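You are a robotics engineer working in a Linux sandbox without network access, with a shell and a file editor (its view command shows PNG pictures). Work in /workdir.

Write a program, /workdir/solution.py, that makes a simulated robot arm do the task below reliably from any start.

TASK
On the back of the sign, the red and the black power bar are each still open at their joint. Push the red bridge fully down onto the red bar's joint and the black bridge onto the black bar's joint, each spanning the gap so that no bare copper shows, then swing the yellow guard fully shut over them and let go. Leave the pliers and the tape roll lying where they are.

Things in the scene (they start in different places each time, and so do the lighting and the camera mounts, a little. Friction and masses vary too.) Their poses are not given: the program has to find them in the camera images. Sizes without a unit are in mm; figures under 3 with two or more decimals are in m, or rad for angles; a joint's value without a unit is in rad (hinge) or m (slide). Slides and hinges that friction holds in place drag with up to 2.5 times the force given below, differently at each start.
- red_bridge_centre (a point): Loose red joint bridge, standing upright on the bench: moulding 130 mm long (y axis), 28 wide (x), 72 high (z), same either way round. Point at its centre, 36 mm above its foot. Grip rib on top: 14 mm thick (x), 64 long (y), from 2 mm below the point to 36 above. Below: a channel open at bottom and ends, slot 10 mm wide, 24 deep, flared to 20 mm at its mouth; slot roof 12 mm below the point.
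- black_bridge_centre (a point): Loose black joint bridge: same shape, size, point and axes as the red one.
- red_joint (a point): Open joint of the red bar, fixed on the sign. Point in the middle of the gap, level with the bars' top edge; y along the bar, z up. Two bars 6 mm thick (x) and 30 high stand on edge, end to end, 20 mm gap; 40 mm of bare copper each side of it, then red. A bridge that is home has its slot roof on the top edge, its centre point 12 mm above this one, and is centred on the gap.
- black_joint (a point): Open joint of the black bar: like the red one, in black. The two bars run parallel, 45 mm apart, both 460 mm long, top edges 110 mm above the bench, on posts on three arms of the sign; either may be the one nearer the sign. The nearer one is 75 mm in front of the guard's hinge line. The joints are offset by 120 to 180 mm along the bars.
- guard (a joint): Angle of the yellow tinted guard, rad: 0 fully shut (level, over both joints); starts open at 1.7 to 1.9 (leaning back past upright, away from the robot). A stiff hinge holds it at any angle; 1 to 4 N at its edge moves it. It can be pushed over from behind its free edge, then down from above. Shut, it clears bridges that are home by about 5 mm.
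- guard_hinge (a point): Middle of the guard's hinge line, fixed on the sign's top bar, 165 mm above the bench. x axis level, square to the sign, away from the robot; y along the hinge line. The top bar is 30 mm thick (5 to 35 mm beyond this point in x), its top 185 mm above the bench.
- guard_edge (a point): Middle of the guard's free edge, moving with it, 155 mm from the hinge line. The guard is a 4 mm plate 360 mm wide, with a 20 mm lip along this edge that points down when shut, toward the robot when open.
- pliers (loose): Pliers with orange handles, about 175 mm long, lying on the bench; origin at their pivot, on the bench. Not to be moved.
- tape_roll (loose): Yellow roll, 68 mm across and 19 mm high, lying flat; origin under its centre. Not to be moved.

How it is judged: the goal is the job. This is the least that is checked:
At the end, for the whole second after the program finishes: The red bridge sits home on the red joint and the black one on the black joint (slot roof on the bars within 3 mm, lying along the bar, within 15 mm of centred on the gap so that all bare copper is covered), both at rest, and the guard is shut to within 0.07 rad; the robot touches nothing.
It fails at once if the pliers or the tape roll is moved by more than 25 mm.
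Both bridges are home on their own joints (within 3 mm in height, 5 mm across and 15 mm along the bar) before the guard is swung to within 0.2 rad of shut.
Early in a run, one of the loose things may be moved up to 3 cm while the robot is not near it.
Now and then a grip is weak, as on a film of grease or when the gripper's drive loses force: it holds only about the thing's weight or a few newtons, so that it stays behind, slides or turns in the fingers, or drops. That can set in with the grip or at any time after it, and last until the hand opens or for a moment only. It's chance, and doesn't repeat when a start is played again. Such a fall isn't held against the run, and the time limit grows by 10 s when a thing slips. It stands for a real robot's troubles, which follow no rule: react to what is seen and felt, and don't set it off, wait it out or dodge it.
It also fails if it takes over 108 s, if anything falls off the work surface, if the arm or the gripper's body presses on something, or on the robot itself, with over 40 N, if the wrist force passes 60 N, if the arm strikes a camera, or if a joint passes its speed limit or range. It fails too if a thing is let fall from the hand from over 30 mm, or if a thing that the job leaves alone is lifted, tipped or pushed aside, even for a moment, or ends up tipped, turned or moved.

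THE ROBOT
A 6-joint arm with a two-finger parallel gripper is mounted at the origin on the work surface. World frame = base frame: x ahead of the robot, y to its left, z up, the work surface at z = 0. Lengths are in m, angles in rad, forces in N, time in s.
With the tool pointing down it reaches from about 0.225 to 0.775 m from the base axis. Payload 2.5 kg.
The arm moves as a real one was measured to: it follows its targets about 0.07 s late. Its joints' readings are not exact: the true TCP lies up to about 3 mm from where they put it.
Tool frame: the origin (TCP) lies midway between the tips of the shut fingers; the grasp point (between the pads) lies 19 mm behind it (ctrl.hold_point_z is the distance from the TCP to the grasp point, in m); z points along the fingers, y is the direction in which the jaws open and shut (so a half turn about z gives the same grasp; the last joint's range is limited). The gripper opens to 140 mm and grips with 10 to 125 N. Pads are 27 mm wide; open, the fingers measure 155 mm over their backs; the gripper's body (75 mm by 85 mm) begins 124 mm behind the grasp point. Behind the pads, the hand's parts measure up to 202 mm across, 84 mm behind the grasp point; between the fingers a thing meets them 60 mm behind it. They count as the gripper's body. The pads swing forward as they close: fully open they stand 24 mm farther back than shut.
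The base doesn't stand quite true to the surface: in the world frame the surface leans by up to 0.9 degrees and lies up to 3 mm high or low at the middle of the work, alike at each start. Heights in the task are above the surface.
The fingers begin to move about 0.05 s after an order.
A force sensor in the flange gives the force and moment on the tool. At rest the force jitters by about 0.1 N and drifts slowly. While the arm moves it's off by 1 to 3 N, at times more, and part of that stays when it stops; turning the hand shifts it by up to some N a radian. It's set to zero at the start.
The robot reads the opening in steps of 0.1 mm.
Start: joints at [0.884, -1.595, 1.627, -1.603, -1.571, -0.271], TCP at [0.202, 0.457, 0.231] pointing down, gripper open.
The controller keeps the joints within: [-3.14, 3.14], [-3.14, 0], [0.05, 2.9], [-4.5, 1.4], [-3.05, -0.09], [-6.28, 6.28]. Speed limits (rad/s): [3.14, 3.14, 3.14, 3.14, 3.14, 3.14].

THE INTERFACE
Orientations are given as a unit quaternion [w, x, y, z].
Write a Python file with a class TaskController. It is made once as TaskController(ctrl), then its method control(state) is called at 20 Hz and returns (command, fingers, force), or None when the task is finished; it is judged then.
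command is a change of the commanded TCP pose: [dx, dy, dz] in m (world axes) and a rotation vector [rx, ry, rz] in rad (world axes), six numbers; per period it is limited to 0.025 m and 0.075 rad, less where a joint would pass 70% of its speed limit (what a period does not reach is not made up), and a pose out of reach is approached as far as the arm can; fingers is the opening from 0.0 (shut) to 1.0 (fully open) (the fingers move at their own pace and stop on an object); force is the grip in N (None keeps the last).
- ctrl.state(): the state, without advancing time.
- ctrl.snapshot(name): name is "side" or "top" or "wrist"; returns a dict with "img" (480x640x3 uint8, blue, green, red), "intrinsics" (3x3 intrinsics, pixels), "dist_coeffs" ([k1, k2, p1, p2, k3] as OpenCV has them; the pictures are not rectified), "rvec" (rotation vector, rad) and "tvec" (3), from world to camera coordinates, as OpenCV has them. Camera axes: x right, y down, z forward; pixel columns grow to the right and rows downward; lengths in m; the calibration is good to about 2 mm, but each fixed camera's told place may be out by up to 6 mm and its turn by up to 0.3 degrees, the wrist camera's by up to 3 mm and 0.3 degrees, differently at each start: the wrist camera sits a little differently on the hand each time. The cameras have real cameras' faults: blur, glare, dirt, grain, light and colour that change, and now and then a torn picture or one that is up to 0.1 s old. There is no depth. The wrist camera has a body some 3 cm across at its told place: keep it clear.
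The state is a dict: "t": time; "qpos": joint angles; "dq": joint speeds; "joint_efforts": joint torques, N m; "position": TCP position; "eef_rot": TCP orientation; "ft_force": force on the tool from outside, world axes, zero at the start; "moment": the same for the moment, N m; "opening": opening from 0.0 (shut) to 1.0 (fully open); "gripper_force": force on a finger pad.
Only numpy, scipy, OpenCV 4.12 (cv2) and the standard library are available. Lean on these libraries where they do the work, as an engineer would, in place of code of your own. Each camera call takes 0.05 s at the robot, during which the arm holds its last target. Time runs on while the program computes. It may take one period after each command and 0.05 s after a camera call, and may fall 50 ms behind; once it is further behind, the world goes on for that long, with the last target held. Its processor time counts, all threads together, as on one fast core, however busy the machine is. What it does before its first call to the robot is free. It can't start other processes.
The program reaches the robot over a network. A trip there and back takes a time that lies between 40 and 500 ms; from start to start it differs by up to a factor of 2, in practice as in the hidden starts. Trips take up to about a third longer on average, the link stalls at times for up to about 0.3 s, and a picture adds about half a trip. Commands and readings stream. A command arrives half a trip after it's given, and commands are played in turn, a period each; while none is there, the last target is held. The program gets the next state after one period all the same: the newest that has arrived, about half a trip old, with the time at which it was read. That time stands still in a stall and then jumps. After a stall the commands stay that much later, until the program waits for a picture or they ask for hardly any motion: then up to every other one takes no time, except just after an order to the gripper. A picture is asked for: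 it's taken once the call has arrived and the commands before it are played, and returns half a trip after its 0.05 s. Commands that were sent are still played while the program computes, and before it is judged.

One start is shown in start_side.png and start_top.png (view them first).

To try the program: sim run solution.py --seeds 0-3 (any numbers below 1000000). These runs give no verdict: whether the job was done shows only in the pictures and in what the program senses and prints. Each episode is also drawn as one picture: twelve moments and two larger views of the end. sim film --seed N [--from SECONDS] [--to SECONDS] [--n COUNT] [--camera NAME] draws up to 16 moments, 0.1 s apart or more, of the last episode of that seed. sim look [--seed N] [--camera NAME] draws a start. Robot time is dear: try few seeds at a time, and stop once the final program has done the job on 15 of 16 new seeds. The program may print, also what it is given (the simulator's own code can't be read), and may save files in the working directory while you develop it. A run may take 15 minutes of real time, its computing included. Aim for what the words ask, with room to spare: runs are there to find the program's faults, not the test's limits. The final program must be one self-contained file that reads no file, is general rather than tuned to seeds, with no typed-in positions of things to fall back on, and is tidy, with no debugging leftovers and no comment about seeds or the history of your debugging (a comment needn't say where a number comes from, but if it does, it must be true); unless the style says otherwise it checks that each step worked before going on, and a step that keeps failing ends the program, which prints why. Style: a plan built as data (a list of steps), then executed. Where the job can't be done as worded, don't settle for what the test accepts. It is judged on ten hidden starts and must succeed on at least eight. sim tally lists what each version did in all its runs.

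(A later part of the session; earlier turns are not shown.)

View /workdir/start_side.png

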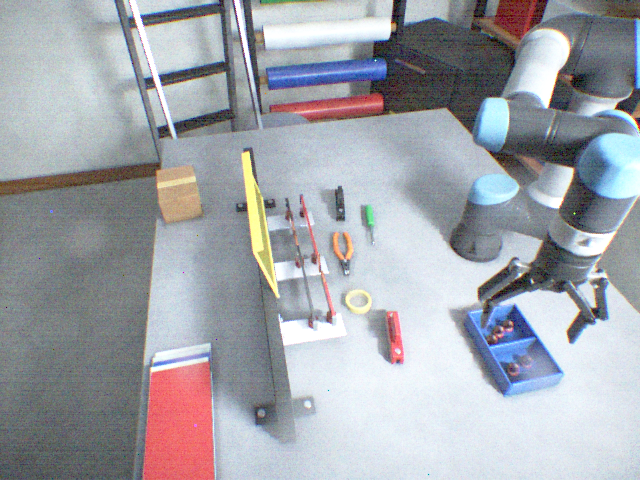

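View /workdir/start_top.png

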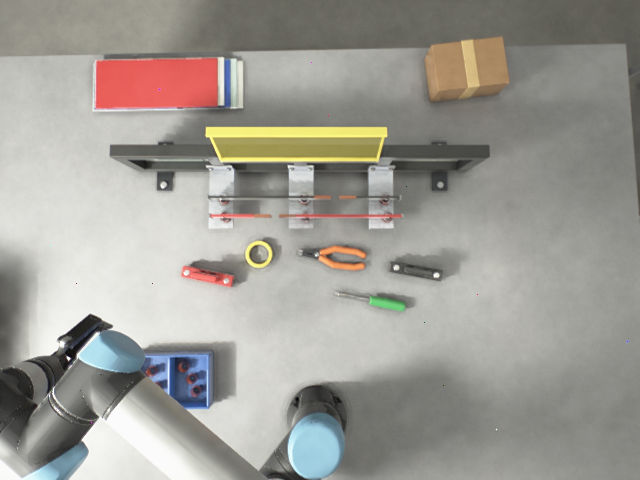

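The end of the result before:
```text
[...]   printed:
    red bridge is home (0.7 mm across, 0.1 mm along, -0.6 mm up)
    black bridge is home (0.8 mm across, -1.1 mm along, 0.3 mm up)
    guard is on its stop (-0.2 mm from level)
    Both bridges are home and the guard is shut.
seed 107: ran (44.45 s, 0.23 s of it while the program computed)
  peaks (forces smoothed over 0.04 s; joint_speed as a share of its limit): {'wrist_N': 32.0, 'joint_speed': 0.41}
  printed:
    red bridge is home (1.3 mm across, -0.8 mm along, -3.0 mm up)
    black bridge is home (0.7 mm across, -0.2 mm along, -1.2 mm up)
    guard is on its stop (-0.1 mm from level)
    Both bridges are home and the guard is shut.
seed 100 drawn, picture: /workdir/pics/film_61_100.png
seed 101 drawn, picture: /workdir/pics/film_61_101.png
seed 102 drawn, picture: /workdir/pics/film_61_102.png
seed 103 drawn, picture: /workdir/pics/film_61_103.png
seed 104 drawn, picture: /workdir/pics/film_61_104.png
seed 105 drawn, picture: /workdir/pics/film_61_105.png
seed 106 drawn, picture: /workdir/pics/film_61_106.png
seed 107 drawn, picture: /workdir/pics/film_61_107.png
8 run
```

```bash
cd /workdir; sim run solution.py --seeds 108-115 | grep -v -e drawn -e printed; python3 - <<'E'
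import cv2,glob,numpy as np
for name,r in (('m.png',range(100,108)),('m2.png',range(108,116))):
    T=[]
    for s in r:
        im=cv2.imread(sorted(glob.glob(f'pics/film_*_{s}.png'))[-1])
        t=np.hstack([np.vstack([im[:225,:300],im[450:675,900:1200]]),im[675:1125,60:480],im[675:1125,780:1040]]); cv2.putText(t,str(s),(310,40),0,1,(0,255,0),2); T.append(t)
    cv2.imwrite(name,np.vstack([np.hstack(T[i:i+2]) for i in range(0,8,2)]))
E
sim tally | tail -12
```

View /workdir/m.png

View /workdir/m2.png

```text
seed 108: ran (45.18 s, 0.26 s of it while the program computed)
  peaks (forces smoothed over 0.04 s; joint_speed as a share of its limit): {'wrist_N': 30.17, 'joint_speed': 0.37}
    red bridge is home (1.3 mm across, -0.6 mm along, -4.0 mm up)
    black bridge is home (0.9 mm across, -0.2 mm along, -2.4 mm up)
    guard is on its stop (0.2 mm from level)
    Both bridges are home and the guard is shut.
seed 109: ran (51.85 s, 0.28 s of it while the program computed)
  peaks (forces smoothed over 0.04 s; joint_speed as a share of its limit): {'wrist_N': 32.86, 'joint_speed': 0.4}
    red bridge is home (1.4 mm across, -0.7 mm along, -1.4 mm up)
    black bridge is home (1.8 mm across, 0.3 mm along, 0.4 mm up)
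    guard is on its stop (0.3 mm from level)
    Both bridges are home and the guard is shut.
seed 110: ran (45.99 s, 0.23 s of it while the program computed)
  peaks (forces smoothed over 0.04 s; joint_speed as a share of its limit): {'wrist_N': 29.89, 'joint_speed': 0.4}
    red bridge is home (1.6 mm across, 0.3 mm along, -0.4 mm up)
    black bridge is home (0.9 mm across, -0.6 mm along, 1.3 mm up)
    guard is on its stop (0.1 mm from level)
    Both bridges are home and the guard is shut.
seed 111: ran (47.98 s, 0.28 s of it while the program computed)
  peaks (forces smoothed over 0.04 s; joint_speed as a share of its limit): {'wrist_N': 35.32, 'joint_speed': 0.42}
    red bridge is home (2.0 mm across, -0.5 mm along, -1.5 mm up)
    black bridge is home (1.3 mm across, -0.3 mm along, -0.0 mm up)
    guard is on its stop (-0.3 mm from level)
    Both bridges are home and the guard is shut.
seed 112: ran (50.83 s, 0.23 s of it while the program computed)
  peaks (forces smoothed over 0.04 s; joint_speed as a share of its limit): {'wrist_N': 32.98, 'joint_speed': 0.4}
    red bridge is home (2.0 mm across, 0.2 mm along, -1.0 mm up)
    black bridge is home (1.4 mm across, 0.2 mm along, 0.6 mm up)
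    guard is on its stop (0.3 mm from level)
    Both bridges are home and the guard is shut.
seed 113: ran (45.88 s, 0.33 s of it while the program computed)
  peaks (forces smoothed over 0.04 s; joint_speed as a share of its limit): {'wrist_N': 34.08, 'joint_speed': 0.41}
    red bridge is home (1.5 mm across, 0.2 mm along, -1.7 mm up)
    black bridge is home (1.8 mm across, -1.1 mm along, 0.3 mm up)
    guard is on its stop (-0.2 mm from level)
    Both bridges are home and the guard is shut.
seed 114: ran (57.19 s, 0.23 s of it while the program computed)
  peaks (forces smoothed over 0.04 s; joint_speed as a share of its limit): {'wrist_N': 32.35, 'joint_speed': 0.41}
    red bridge is home (1.5 mm across, -1.0 mm along, -3.6 mm up)
    28.8 s: black, carry: the bridge slipped out of the fingers
    black bridge is home (1.2 mm across, -0.4 mm along, -2.7 mm up)
    guard is on its stop (-0.2 mm from level)
    Both bridges are home and the guard is shut.
seed 115: ran (50.57 s, 0.29 s of it while the program computed)
  peaks (forces smoothed over 0.04 s; joint_speed as a share of its limit): {'wrist_N': 30.06, 'joint_speed': 0.41}
    red bridge is home (1.0 mm across, 0.0 mm along, -4.8 mm up)
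    black bridge is home (0.6 mm across, -1.1 mm along, -2.8 mm up)
    guard is on its stop (0.0 mm from level)
    Both bridges are home and the guard is shut.
8 run
version 1, p0.py: 1 runs, on seeds 1; peak wrist force 0 N, highest fall 0 mm, largest shift of a thing to be left alone 0 mm
version 2, p1.py: 3 runs, on seeds 1-3; peak wrist force 4 N, highest fall 0 mm, largest shift of a thing to be left alone 0 mm
version 3, p2.py: 24 runs, on seeds 10-33; peak wrist force 0 N, highest fall 0 mm, largest shift of a thing to be left alone 0 mm
version 4, dev.py: 2 runs, on seeds 1-2; peak wrist force 49 N, highest fall 0 mm, largest shift of a thing to be left alone 0 mm
version 5, dev.py: 4 runs, on seeds 3-6; peak wrist force 70 N, highest fall 42 mm, largest shift of a thing to be left alone 0 mm
version 6, dev.py: 6 runs, on seeds 5,7-11; peak wrist force 35 N, highest fall 0 mm, largest shift of a thing to be left alone 0 mm
version 7, dev_drop.py: 4 runs, on seeds 12-15; peak wrist force 26 N, highest fall 118 mm, largest shift of a thing to be left alone 0 mm
version 8, dev_drop.py: 2 runs, on seeds 12-13; peak wrist force 49 N, highest fall 93 mm, largest shift of a thing to be left alone 0 mm
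version 9, dev_drop.py: 3 runs, on seeds 1,15-16; peak wrist force 28 N, highest fall 120 mm, largest shift of a thing to be left alone 0 mm
version 10, dev_drop.py: 2 runs, on seeds 1,16; peak wrist force 31 N, highest fall 115 mm, largest shift of a thing to be left alone 0 mm
version 11, dev_drop.py: 2 runs, on seeds 17-18; peak wrist force 32 N, highest fall 32 mm, largest shift of a thing to be left alone 0 mm
version 12, solution.py as it stands: 16 runs, on seeds 100-115; peak wrist force 35 N, highest fall 0 mm, largest shift of a thing to be left alone 0 mm
```

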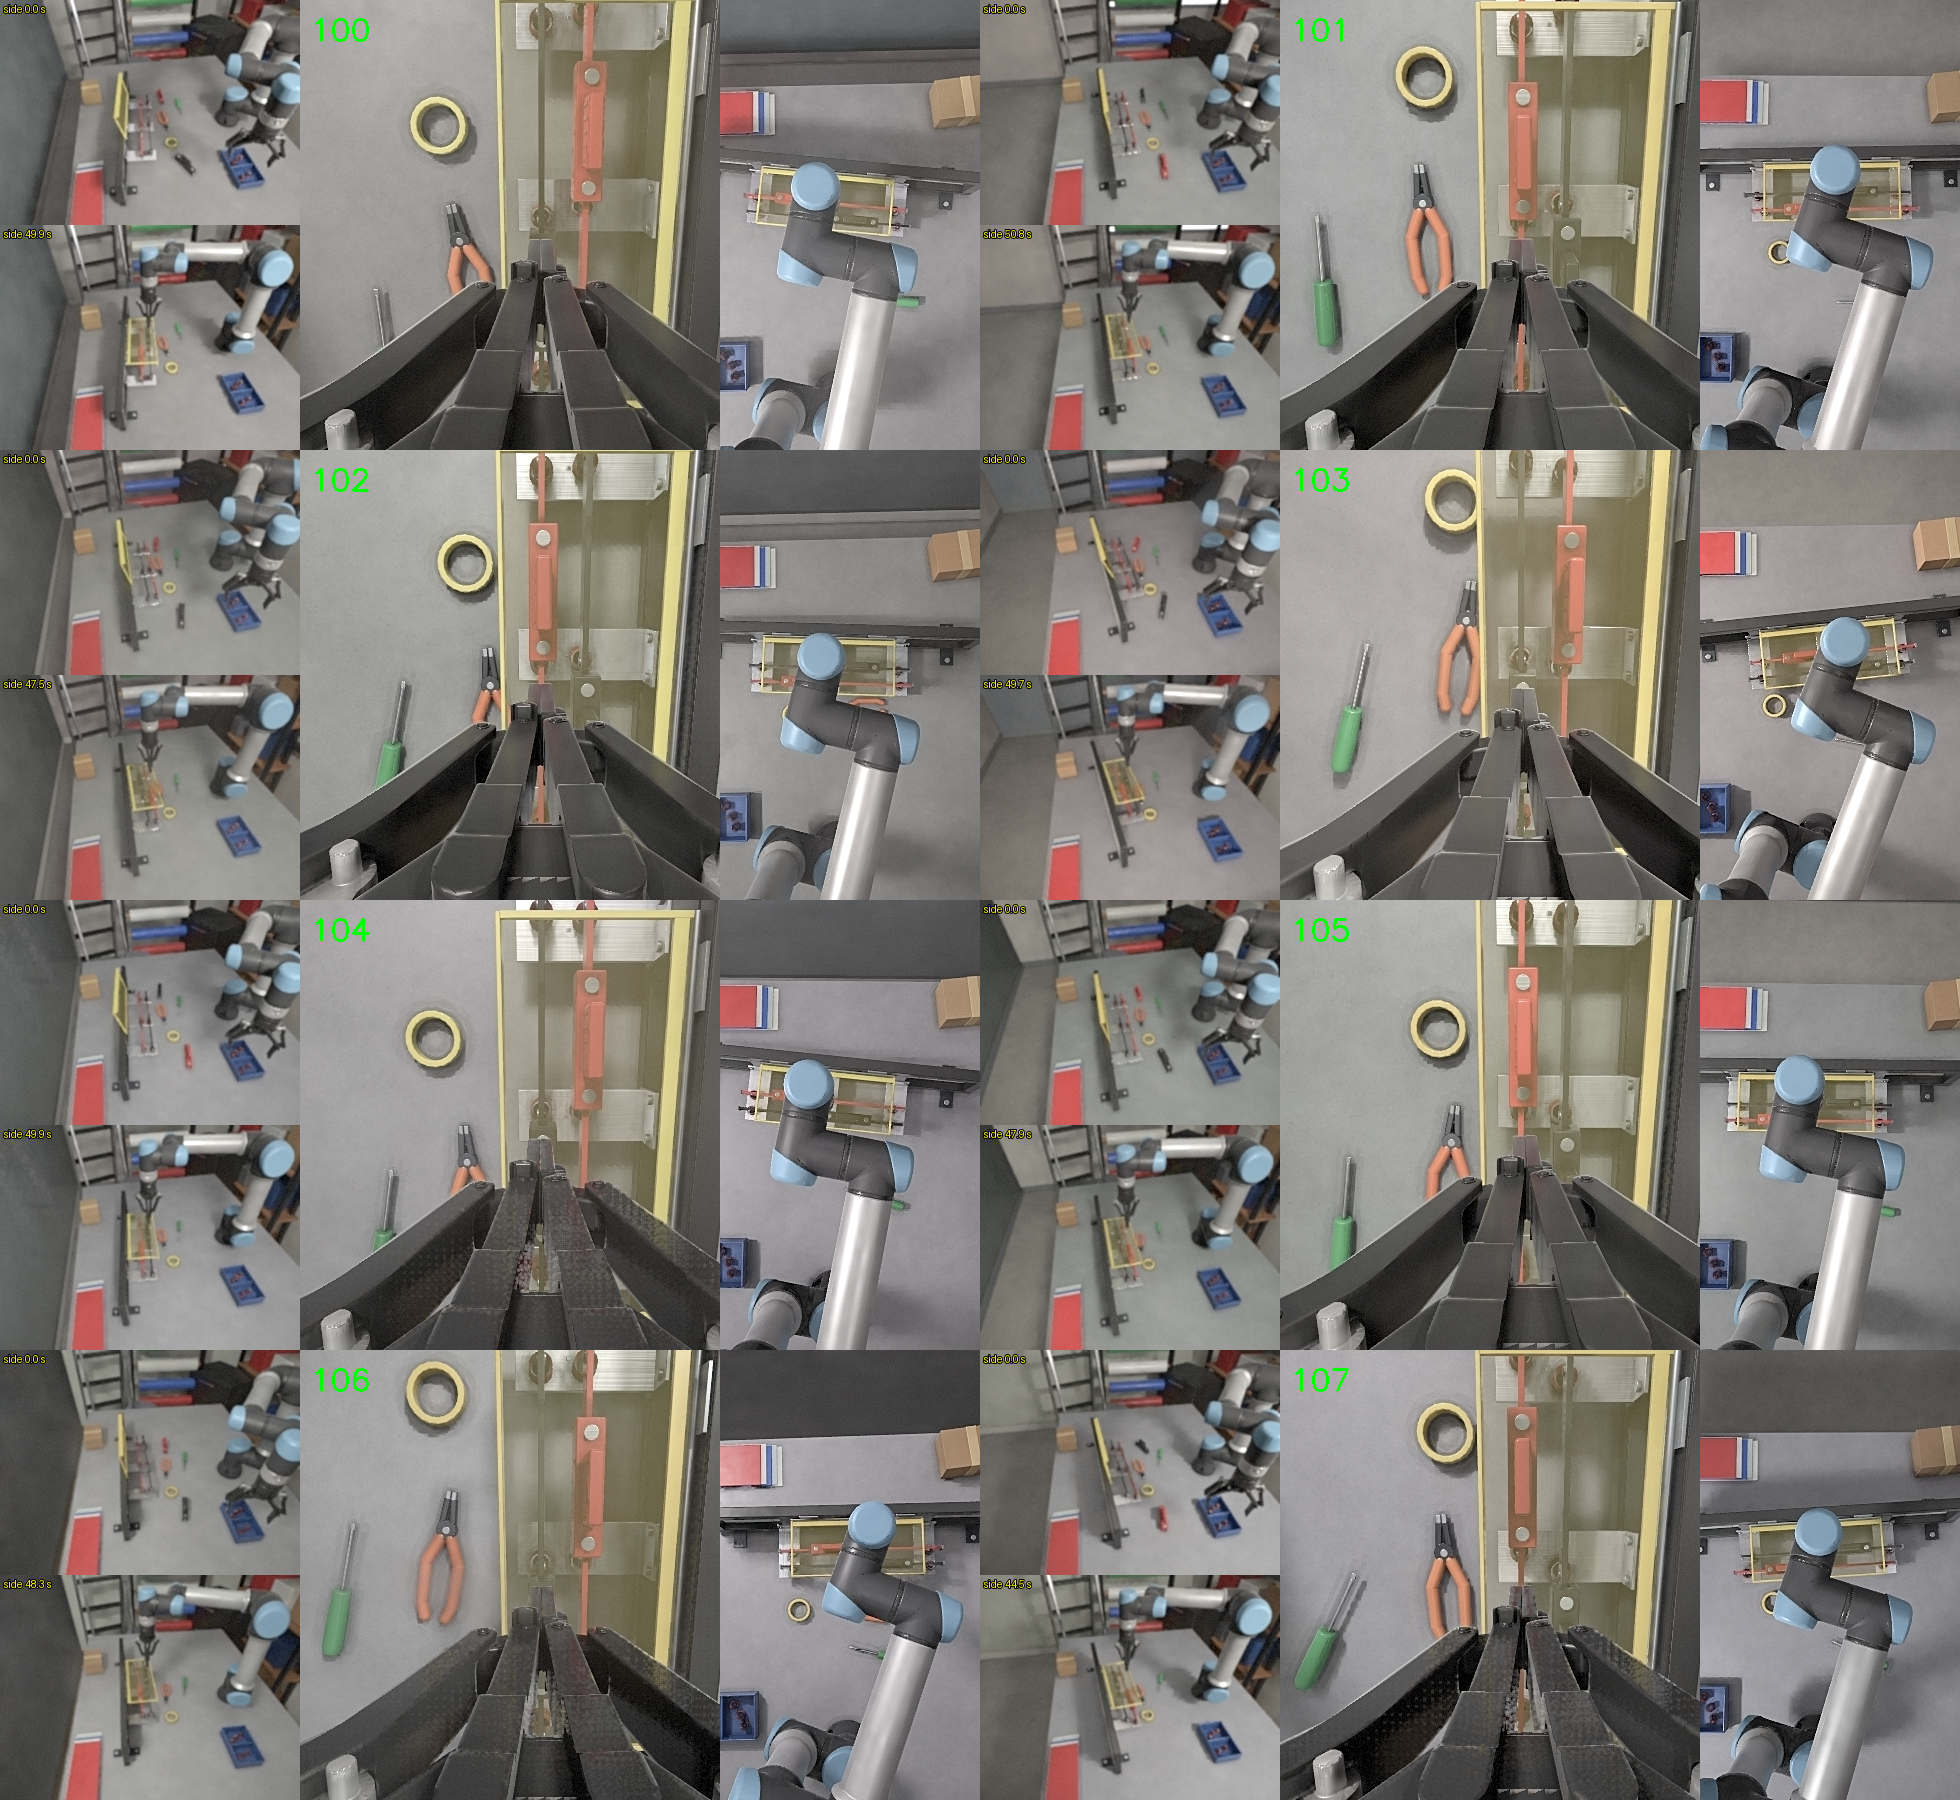

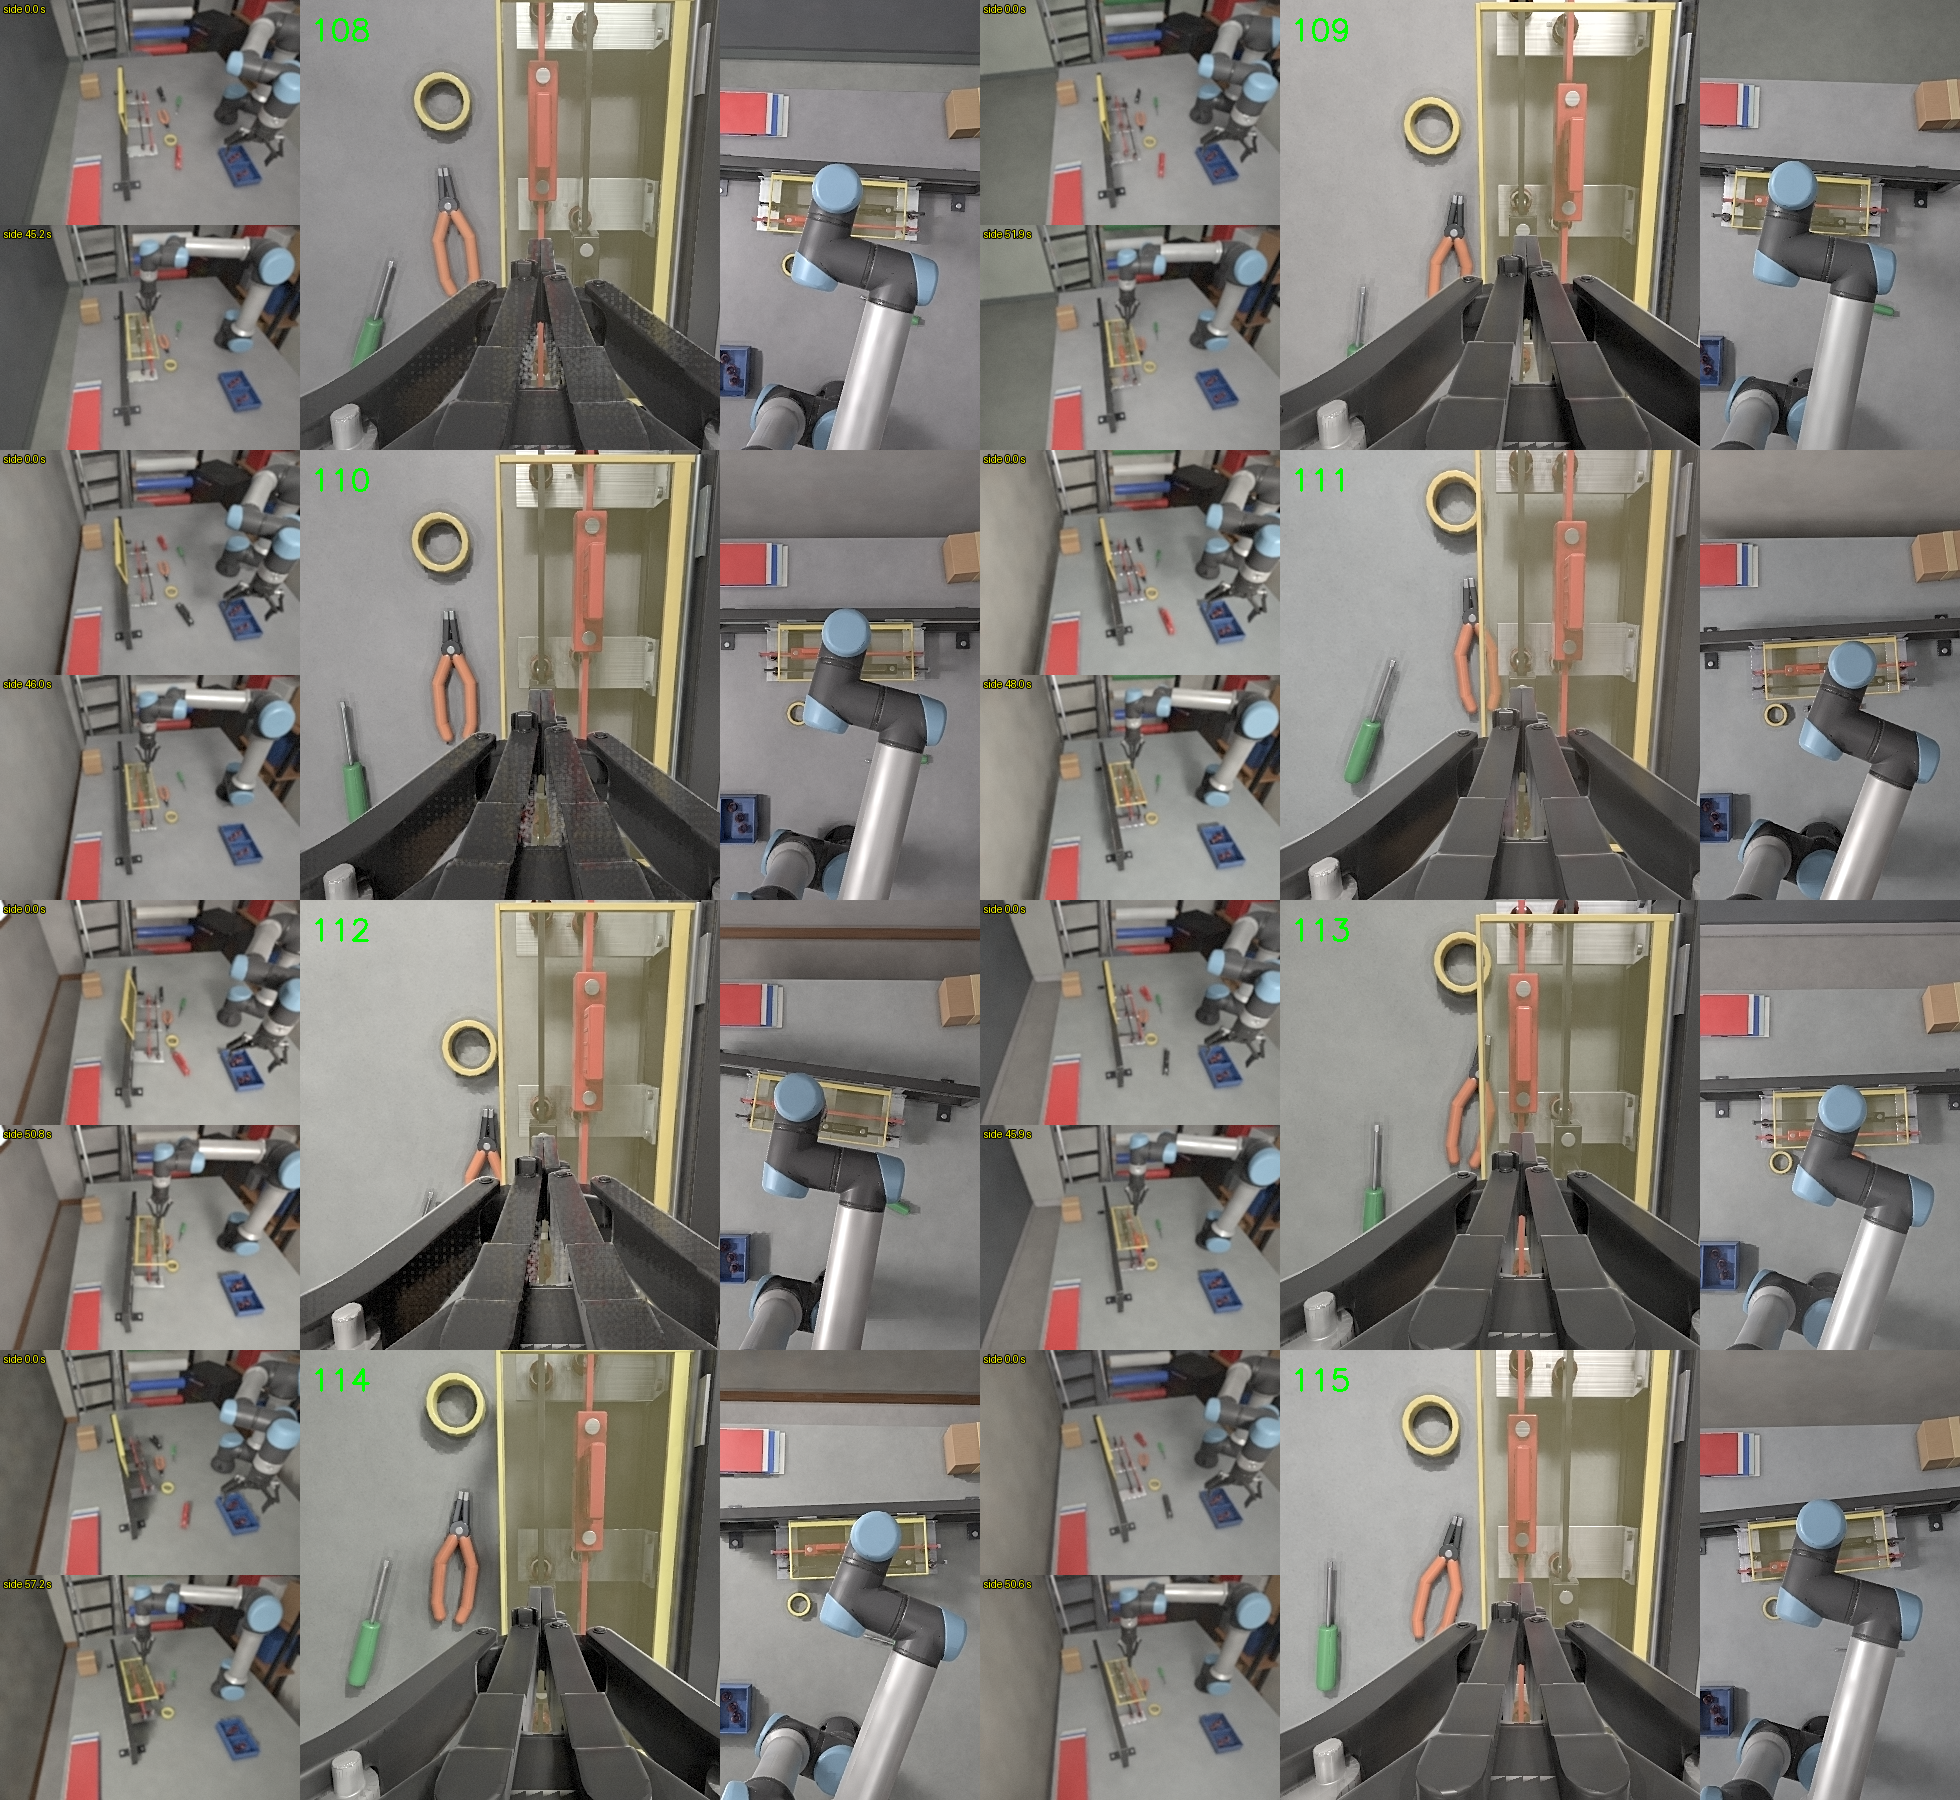

